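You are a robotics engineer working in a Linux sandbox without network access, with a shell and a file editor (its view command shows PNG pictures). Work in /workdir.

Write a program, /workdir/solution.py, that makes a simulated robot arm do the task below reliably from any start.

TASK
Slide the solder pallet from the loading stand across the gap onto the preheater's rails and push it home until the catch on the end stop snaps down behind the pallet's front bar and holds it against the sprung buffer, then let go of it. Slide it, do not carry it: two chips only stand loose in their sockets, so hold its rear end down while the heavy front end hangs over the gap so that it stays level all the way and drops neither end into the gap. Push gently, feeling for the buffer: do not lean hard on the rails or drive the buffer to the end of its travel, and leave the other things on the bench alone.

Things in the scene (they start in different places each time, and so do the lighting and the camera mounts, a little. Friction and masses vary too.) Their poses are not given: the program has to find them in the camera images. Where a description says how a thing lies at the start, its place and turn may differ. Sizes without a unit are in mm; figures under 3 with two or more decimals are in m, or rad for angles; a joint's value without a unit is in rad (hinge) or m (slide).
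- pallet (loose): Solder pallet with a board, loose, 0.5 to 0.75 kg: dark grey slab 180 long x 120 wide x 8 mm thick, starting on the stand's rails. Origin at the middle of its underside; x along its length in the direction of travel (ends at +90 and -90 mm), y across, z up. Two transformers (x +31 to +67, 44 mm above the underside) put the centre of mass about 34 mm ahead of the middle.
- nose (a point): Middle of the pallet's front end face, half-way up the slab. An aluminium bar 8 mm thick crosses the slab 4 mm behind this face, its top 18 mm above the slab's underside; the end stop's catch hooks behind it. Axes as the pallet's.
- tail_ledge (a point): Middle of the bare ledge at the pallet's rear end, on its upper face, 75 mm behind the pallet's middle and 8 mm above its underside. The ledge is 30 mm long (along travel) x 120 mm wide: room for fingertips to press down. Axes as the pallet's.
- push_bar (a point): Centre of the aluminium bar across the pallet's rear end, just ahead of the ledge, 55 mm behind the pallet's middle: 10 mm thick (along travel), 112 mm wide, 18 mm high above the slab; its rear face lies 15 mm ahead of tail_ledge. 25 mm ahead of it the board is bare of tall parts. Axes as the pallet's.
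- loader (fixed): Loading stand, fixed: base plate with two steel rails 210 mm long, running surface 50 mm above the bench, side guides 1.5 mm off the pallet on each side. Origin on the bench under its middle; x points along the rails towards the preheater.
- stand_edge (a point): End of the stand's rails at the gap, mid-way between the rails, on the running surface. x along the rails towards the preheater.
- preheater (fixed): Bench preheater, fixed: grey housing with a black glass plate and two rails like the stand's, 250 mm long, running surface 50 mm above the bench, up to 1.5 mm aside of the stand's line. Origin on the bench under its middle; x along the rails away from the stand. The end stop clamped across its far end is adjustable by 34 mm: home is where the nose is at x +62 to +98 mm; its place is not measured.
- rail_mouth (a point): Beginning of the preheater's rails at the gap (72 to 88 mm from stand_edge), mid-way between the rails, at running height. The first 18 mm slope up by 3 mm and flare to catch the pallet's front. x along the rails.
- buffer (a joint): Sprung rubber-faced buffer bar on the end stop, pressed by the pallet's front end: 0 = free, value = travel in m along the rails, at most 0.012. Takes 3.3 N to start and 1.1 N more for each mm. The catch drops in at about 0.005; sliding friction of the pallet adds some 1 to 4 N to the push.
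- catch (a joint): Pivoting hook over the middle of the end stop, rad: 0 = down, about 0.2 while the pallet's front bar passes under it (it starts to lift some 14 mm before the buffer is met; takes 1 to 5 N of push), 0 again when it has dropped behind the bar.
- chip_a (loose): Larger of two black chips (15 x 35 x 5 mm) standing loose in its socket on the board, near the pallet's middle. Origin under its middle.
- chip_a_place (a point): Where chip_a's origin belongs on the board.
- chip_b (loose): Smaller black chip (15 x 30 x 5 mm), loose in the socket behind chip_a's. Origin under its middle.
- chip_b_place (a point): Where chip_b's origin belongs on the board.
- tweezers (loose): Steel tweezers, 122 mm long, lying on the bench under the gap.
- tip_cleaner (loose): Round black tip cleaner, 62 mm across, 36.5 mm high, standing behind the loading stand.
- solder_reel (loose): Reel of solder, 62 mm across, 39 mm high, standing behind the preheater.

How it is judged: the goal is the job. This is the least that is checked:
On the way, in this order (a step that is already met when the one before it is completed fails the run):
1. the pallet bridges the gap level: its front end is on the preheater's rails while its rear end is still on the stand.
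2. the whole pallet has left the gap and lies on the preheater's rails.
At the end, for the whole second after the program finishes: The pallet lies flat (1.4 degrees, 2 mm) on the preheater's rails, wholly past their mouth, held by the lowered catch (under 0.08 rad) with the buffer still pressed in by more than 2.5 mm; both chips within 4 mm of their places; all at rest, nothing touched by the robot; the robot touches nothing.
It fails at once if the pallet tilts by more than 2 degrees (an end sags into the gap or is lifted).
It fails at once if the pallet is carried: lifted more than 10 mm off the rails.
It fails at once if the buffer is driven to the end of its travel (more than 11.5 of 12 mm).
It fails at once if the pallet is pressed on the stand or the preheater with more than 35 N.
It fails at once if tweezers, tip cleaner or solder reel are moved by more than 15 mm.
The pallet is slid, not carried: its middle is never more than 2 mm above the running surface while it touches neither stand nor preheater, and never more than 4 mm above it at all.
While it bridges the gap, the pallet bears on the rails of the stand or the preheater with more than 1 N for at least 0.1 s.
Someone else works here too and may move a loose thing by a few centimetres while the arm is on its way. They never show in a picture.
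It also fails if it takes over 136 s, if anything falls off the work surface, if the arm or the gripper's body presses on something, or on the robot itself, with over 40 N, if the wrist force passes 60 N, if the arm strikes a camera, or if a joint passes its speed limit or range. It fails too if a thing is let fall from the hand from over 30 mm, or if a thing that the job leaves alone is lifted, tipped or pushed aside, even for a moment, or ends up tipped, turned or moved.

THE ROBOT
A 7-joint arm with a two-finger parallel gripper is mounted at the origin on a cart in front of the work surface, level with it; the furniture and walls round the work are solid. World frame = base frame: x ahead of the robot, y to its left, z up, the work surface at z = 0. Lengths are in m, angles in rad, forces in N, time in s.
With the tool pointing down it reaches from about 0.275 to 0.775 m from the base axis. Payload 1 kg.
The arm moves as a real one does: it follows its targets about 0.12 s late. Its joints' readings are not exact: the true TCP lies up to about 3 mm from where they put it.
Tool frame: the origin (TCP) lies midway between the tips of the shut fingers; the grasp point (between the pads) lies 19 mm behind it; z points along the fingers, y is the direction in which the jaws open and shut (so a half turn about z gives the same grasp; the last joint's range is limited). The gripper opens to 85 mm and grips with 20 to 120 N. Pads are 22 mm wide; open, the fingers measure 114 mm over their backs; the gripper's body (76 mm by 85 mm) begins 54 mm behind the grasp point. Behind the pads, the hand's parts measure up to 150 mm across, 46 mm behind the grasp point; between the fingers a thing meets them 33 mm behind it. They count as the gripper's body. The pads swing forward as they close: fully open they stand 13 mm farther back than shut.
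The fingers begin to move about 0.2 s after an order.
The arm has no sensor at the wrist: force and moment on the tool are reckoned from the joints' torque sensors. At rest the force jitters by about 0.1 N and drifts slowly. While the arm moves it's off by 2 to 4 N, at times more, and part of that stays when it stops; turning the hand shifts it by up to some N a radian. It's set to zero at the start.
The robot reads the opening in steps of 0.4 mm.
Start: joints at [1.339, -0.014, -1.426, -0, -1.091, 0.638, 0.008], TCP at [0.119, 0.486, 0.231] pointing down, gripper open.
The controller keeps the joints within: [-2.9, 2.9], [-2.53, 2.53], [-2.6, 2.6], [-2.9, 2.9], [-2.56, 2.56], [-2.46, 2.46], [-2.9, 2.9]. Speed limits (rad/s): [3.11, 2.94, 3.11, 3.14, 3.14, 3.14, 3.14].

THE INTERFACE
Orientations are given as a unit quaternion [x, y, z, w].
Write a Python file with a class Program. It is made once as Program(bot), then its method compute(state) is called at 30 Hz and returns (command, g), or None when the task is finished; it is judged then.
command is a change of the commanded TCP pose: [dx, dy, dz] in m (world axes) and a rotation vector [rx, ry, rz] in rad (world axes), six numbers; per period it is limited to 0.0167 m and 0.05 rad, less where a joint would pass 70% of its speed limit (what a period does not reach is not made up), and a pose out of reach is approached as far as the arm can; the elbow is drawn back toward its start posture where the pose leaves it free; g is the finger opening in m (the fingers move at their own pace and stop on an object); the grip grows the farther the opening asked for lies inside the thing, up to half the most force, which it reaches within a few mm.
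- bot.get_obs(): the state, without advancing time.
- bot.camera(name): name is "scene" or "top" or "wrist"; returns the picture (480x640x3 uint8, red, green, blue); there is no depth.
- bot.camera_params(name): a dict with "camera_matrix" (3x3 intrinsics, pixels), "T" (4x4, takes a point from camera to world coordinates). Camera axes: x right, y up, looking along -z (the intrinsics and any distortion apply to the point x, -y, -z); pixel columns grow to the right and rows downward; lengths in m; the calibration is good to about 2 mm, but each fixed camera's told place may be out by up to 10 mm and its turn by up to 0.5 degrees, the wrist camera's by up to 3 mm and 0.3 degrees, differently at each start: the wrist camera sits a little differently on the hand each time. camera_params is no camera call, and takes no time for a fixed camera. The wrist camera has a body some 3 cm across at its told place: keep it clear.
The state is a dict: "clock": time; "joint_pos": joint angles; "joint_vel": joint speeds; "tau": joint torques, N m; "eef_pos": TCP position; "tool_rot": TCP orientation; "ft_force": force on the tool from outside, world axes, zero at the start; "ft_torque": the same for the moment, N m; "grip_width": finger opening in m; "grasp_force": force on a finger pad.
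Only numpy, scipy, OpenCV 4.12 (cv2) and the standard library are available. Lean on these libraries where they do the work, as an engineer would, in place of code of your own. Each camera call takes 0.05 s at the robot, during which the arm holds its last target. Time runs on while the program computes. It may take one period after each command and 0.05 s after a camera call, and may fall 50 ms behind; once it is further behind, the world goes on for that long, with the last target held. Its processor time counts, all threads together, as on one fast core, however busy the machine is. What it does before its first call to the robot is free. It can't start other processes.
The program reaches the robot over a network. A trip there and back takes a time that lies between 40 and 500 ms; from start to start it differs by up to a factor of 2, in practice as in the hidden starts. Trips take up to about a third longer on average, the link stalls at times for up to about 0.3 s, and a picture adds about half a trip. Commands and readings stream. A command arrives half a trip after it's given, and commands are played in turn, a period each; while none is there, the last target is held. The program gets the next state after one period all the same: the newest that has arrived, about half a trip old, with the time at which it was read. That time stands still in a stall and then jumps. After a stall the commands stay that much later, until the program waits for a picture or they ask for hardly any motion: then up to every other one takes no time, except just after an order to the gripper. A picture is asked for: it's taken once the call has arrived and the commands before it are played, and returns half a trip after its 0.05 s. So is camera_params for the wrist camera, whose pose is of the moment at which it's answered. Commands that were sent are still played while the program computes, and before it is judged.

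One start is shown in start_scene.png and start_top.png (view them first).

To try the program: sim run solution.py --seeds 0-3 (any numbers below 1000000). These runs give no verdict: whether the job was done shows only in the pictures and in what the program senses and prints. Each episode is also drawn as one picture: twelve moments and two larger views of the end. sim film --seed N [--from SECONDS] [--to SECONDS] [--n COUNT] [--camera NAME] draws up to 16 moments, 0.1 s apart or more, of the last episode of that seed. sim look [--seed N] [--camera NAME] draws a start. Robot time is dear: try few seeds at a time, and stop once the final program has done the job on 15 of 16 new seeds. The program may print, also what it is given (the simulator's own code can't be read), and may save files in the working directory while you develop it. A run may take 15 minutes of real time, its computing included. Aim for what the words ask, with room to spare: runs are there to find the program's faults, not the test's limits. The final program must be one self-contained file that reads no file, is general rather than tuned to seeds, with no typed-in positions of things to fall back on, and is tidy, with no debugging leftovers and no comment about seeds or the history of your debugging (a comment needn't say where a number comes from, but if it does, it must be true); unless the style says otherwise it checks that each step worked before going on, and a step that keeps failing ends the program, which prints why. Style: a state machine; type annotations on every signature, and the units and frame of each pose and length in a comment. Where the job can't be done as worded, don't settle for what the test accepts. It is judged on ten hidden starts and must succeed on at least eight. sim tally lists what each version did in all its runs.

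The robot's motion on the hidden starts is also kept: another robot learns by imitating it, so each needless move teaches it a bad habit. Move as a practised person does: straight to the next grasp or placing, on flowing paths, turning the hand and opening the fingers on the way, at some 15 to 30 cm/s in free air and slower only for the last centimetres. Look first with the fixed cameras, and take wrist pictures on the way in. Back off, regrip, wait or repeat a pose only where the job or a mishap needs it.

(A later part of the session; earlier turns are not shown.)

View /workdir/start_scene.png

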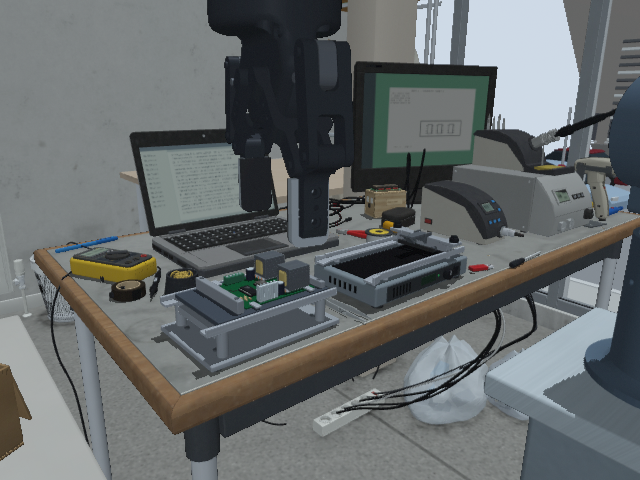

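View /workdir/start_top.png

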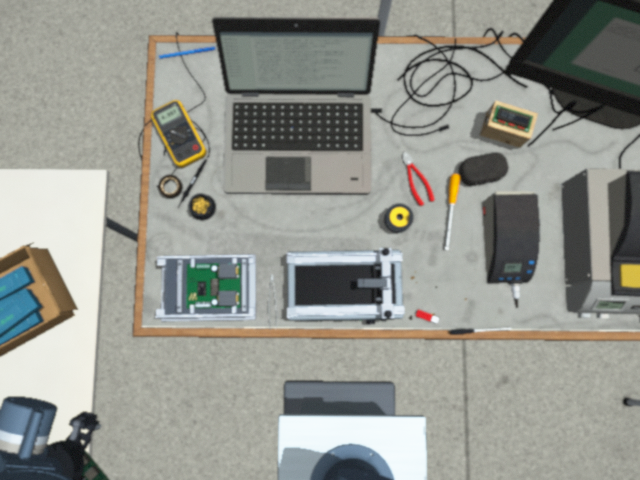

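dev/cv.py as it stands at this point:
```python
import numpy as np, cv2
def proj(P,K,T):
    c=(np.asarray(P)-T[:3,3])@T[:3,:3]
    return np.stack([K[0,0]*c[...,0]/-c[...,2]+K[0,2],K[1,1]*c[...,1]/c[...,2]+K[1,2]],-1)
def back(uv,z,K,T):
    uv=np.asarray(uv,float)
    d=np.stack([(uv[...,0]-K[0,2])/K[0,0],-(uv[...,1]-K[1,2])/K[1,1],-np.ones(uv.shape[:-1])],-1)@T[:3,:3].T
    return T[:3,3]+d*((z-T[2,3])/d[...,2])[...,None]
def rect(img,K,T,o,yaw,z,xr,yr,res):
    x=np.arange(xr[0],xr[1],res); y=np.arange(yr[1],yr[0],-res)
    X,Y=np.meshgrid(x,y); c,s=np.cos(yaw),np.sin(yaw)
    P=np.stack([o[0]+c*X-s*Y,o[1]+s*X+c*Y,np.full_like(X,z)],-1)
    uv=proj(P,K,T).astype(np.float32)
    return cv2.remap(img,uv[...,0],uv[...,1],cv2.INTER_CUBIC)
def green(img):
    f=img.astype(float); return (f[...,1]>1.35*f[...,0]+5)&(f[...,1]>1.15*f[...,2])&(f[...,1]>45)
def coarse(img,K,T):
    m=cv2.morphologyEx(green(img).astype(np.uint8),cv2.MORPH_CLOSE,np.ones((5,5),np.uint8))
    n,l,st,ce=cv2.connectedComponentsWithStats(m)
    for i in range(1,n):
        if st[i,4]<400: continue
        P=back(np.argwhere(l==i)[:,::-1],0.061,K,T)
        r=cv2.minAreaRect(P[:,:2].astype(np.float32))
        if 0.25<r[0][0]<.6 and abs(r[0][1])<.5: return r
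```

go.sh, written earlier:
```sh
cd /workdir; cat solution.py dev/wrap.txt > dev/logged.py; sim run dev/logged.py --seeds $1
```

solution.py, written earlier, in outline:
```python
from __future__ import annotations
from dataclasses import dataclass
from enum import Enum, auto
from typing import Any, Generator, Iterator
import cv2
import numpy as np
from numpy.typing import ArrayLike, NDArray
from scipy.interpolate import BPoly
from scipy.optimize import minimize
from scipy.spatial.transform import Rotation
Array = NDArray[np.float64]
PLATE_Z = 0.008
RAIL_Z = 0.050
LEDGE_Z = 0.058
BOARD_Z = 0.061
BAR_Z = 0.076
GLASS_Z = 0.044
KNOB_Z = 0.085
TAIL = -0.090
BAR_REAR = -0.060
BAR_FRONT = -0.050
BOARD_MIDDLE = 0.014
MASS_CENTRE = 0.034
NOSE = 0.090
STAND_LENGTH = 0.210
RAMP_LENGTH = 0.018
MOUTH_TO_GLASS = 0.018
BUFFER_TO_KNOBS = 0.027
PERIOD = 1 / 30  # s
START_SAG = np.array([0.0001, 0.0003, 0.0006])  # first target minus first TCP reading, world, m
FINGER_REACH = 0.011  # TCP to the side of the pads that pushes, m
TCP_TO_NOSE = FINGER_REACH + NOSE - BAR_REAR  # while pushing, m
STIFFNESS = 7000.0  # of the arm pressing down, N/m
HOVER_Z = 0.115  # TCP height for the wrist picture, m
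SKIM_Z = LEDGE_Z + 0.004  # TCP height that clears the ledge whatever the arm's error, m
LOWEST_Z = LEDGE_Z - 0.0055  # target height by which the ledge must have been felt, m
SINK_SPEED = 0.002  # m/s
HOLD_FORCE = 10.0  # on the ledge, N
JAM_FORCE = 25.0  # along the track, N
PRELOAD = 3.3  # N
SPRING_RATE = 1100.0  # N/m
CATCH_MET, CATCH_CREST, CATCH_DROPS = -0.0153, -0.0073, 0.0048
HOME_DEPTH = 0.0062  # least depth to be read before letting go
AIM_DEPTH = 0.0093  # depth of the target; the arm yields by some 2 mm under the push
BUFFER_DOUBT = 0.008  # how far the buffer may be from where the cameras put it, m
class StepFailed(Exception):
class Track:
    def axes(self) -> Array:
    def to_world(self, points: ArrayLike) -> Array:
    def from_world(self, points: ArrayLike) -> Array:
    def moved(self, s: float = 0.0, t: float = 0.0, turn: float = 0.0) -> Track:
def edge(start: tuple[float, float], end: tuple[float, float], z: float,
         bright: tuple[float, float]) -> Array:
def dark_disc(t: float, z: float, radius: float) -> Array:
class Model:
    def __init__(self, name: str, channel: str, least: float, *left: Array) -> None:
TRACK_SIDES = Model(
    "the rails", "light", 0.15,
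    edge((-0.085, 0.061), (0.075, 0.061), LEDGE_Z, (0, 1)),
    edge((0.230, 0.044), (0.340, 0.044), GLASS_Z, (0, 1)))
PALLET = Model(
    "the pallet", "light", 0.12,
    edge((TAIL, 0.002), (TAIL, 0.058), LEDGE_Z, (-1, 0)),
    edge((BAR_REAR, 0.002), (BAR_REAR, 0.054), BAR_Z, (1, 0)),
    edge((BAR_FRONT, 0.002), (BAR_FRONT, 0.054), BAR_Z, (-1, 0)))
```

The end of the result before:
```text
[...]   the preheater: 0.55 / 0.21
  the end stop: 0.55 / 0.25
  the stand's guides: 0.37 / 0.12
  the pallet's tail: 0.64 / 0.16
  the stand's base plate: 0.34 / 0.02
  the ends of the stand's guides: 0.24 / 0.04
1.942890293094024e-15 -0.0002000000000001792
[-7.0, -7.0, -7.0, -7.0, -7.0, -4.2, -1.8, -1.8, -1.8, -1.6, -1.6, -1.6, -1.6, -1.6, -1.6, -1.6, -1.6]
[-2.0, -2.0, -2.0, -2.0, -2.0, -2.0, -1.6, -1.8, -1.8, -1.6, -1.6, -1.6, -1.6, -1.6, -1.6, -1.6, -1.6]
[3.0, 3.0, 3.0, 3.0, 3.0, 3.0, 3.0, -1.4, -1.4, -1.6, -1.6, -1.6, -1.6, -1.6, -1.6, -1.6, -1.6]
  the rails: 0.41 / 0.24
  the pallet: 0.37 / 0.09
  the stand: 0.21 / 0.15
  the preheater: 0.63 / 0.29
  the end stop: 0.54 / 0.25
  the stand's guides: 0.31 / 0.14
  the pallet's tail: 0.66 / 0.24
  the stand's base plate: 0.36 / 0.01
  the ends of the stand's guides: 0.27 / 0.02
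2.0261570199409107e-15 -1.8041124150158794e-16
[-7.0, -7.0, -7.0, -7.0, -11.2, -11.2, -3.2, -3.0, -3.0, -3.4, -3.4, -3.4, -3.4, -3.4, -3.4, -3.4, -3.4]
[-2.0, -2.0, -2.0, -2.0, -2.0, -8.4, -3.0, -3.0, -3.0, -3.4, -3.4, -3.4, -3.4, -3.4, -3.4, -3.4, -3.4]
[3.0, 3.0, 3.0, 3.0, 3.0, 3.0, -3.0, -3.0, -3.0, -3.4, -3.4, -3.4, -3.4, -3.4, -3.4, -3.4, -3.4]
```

```bash
cd /workdir; mkdir -p d/old; mv d/r*.pkl d/old; sh dev/go.sh 1,3,4,5 | grep -v drawn; python3 dev/plot.py 4
```

View /workdir/d/a.png

```text
seed 1: ran (22.37 s)
  peaks (forces smoothed over 0.04 s; joint_speed as a share of its limit): {'wrist_N': 12.92, 'joint_speed': 0.23}
  printed:
      the rails: 0.38 / 0.21
      the pallet: 0.32 / 0.07
      the stand: 0.29 / 0.16
      the preheater: 0.60 / 0.22
      the end stop: 0.56 / 0.27
      the stand's guides: 0.35 / 0.07
      the pallet's tail: 0.48 / 0.14
      the stand's base plate: 0.25 / 0.01
    DBG 0.005199999999999982 4.16902833542364 12.962072455921449
    The pallet is home and the catch holds it.
    pallet -0.09719999999999773 ledge 0.05735403230750481 t 20.4917
    /workdir/d/r1799226287.532.pkl
seed 3: ran (20.0 s, 0.06 s of it while the program computed)
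  peaks (forces smoothed over 0.04 s; joint_speed as a share of its limit): {'wrist_N': 14.24, 'joint_speed': 0.22}
  printed:
      the rails: 0.31 / 0.16
      the pallet: 0.27 / 0.01
      the stand: 0.20 / 0.14
      the preheater: 0.45 / 0.18
      the end stop: 0.48 / 0.21
      the stand's guides: 0.31 / 0.13
      the pallet's tail: 0.59 / 0.25
      the stand's base plate: 0.33 / 0.17
    DBG 0.0041999999999999815 3.154358726003748 12.496130315168235
    The pallet is home and the catch holds it.
    pallet -0.10189999999999846 ledge 0.059189804015711306 t 18.2333
    /workdir/d/r1799226287.072.pkl
seed 4: ran (20.88 s, 0.06 s of it while the program computed)
  peaks (forces smoothed over 0.04 s; joint_speed as a share of its limit): {'wrist_N': 14.26, 'joint_speed': 0.22}
  printed:
      the rails: 0.36 / 0.23
      the pallet: 0.32 / 0.08
      the stand: 0.27 / 0.14
      the preheater: 0.58 / 0.21
      the end stop: 0.54 / 0.22
      the stand's guides: 0.30 / 0.11
      the pallet's tail: 0.40 / 0.11
      the stand's base plate: 0.27 / 0.02
    DBG 0.007799999999999974 3.742459402558964 11.90070004421346
    The pallet is home and the catch holds it.
    pallet -0.09719999999999818 ledge 0.05731575649049728 t 19.15
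    /workdir/d/r1799226288.445.pkl
seed 5: ran (20.36 s, 0.06 s of it while the program computed)
  peaks (forces smoothed over 0.04 s; joint_speed as a share of its limit): {'wrist_N': 14.08, 'joint_speed': 0.22}
  printed:
      the rails: 0.35 / 0.22
      the pallet: 0.27 / 0.04
      the stand: 0.33 / 0.14
      the preheater: 0.52 / 0.25
      the end stop: 0.52 / 0.22
      the stand's guides: 0.43 / 0.27
      the pallet's tail: 0.32 / 0.20
      the stand's base plate: 0.26 / 0.18
    DBG -0.0040000000000000036 2.342310733702514 9.437988031204435
    The pallet is home and the catch holds it.
    pallet -0.10839999999999833 ledge 0.05982116054832978 t 18.6083
    /workdir/d/r1799226288.123.pkl
4 run
6287.072.pkl depth max 7.2 buf-vision 4.2 press max 3.0 push max 13.3 side 2.9 press min over gap -0.2 press at 175 -2.9 z rise in hold 1.28
6287.532.pkl depth max 8.1 buf-vision 5.2 press max 12.2 push max 14.4 side 3.0 press min over gap 7.7 press at 175 -0.6 z rise in hold 0.06
6288.123.pkl depth max 19.0 buf-vision -4.0 press max 7.1 push max 13.0 side 3.6 press min over gap 4.3 press at 175 -2.4 z rise in hold 0.70
6288.445.pkl depth max 8.2 buf-vision 7.8 press max 10.8 push max 14.0 side 7.2 press min over gap 8.9 press at 175 -1.5 z rise in hold 0.05
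```

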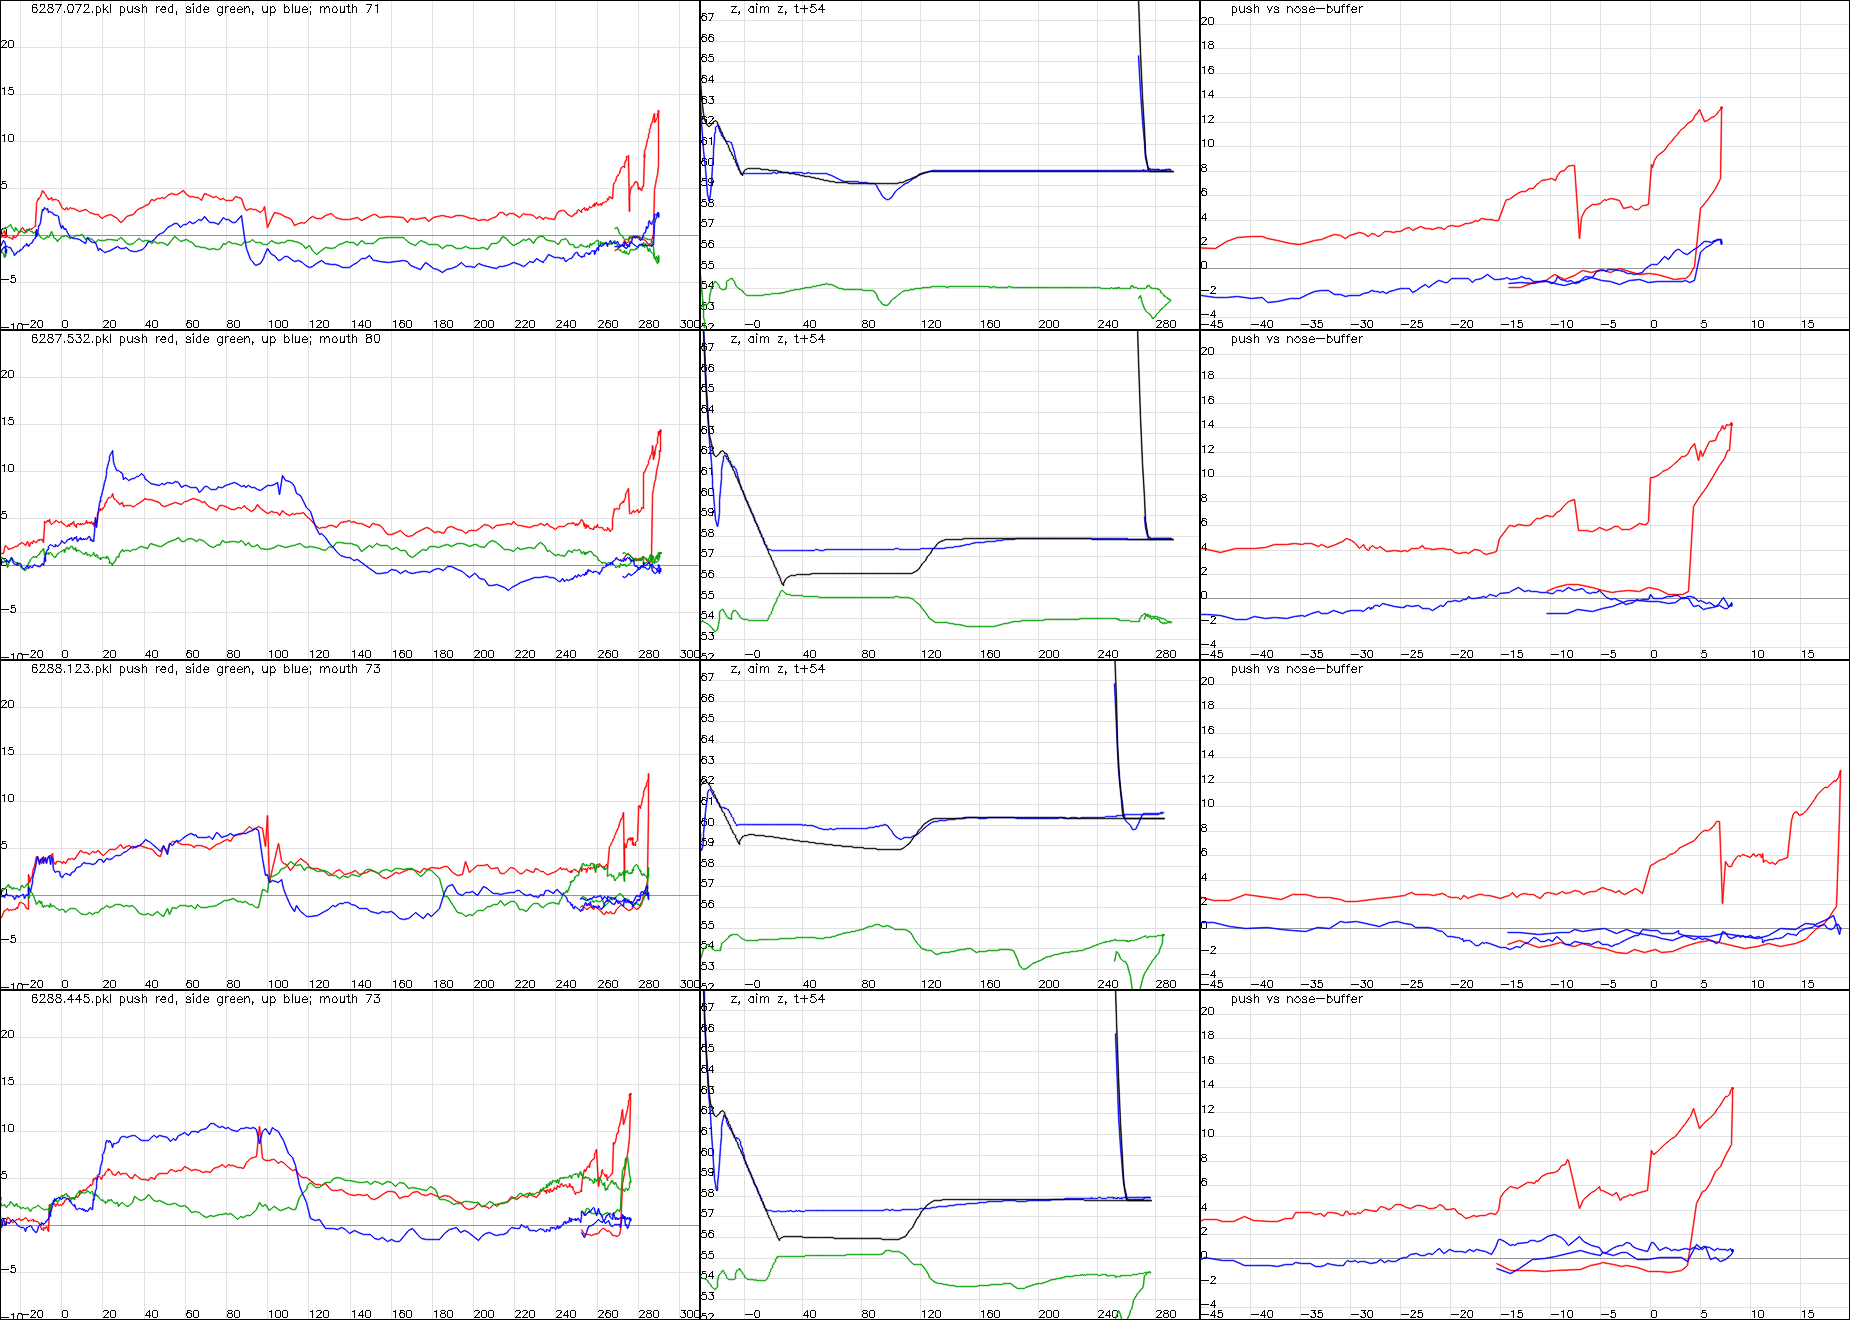

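```bash
cd /workdir; cat > dev/t3.py <<'E'
import pickle,glob,sys,io,contextlib; sys.path.insert(0,'.'); sys.path.insert(0,'dev')
from solution import *
from cv import rect
o=[]
for f in sorted(glob.glob('d/old/r*.pkl'))+sorted(glob.glob('d/r*.pkl')):
    d=pickle.load(open(f,'rb')); p=d['pics']; K,T=p[0][3]['camera_matrix'],p[0][3]['T']
    with contextlib.redirect_stdout(io.StringIO()):
        v=View(p[0][1],K,T,.0025); L=find_layout(v); w=View(p[1][1],d['K'],hand_pose(p[1][2])@d['mount'],.001); M=refine(w,L)
    print(f[-12:],np.round(np.array([L.pallet,M.pallet,L.mouth,L.buffer,L.buffer-L.mouth])*1e3,1),(L.track.from_world([*M.track.origin,0])*1e3).round(1),T[:3,3].round(3))
    im=rect(p[0][1],K,T,L.track.origin,L.track.yaw,.06,(-.23,.37),(-.085,.085),1/1500)[:255,:900]
    for s in (-.21,0,L.mouth,L.buffer): cv2.line(im,(int((s+.23)*1500),0),(int((s+.23)*1500),255),(255,0,0))
    o.append(im)
cv2.imwrite('d/b.png',np.vstack([np.hstack(o[i:i+2]) for i in (0,2,4)])[...,::-1])
E
python3 dev/t3.py
```

View /workdir/d/b.png

```text
5687.632.pkl [-94.5 -94.5  85.  285.5 200.5] [ 1.4 -5.   0. ] [0.359 0.123 1.373]
5688.173.pkl [-97.5 -97.5  86.  286.5 200.5] [ 3.4 -7.2  0. ] [0.344 0.105 1.399]
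6287.072.pkl [-104.5 -101.9   71.   278.5  207.5] [-11.4   1.8   0. ] [0.359 0.105 1.393]
6287.532.pkl [-98.  -97.2  80.  277.5 197.5] [10.8  5.   0. ] [0.354 0.114 1.366]
6288.123.pkl [-110.  -108.4   72.5  270.   197.5] [ -7. -30.   0.] [0.333 0.111 1.392]
6288.445.pkl [-97.  -97.2  72.5 260.  187.5] [-1.   7.6  0. ] [0.357 0.112 1.36 ]
```

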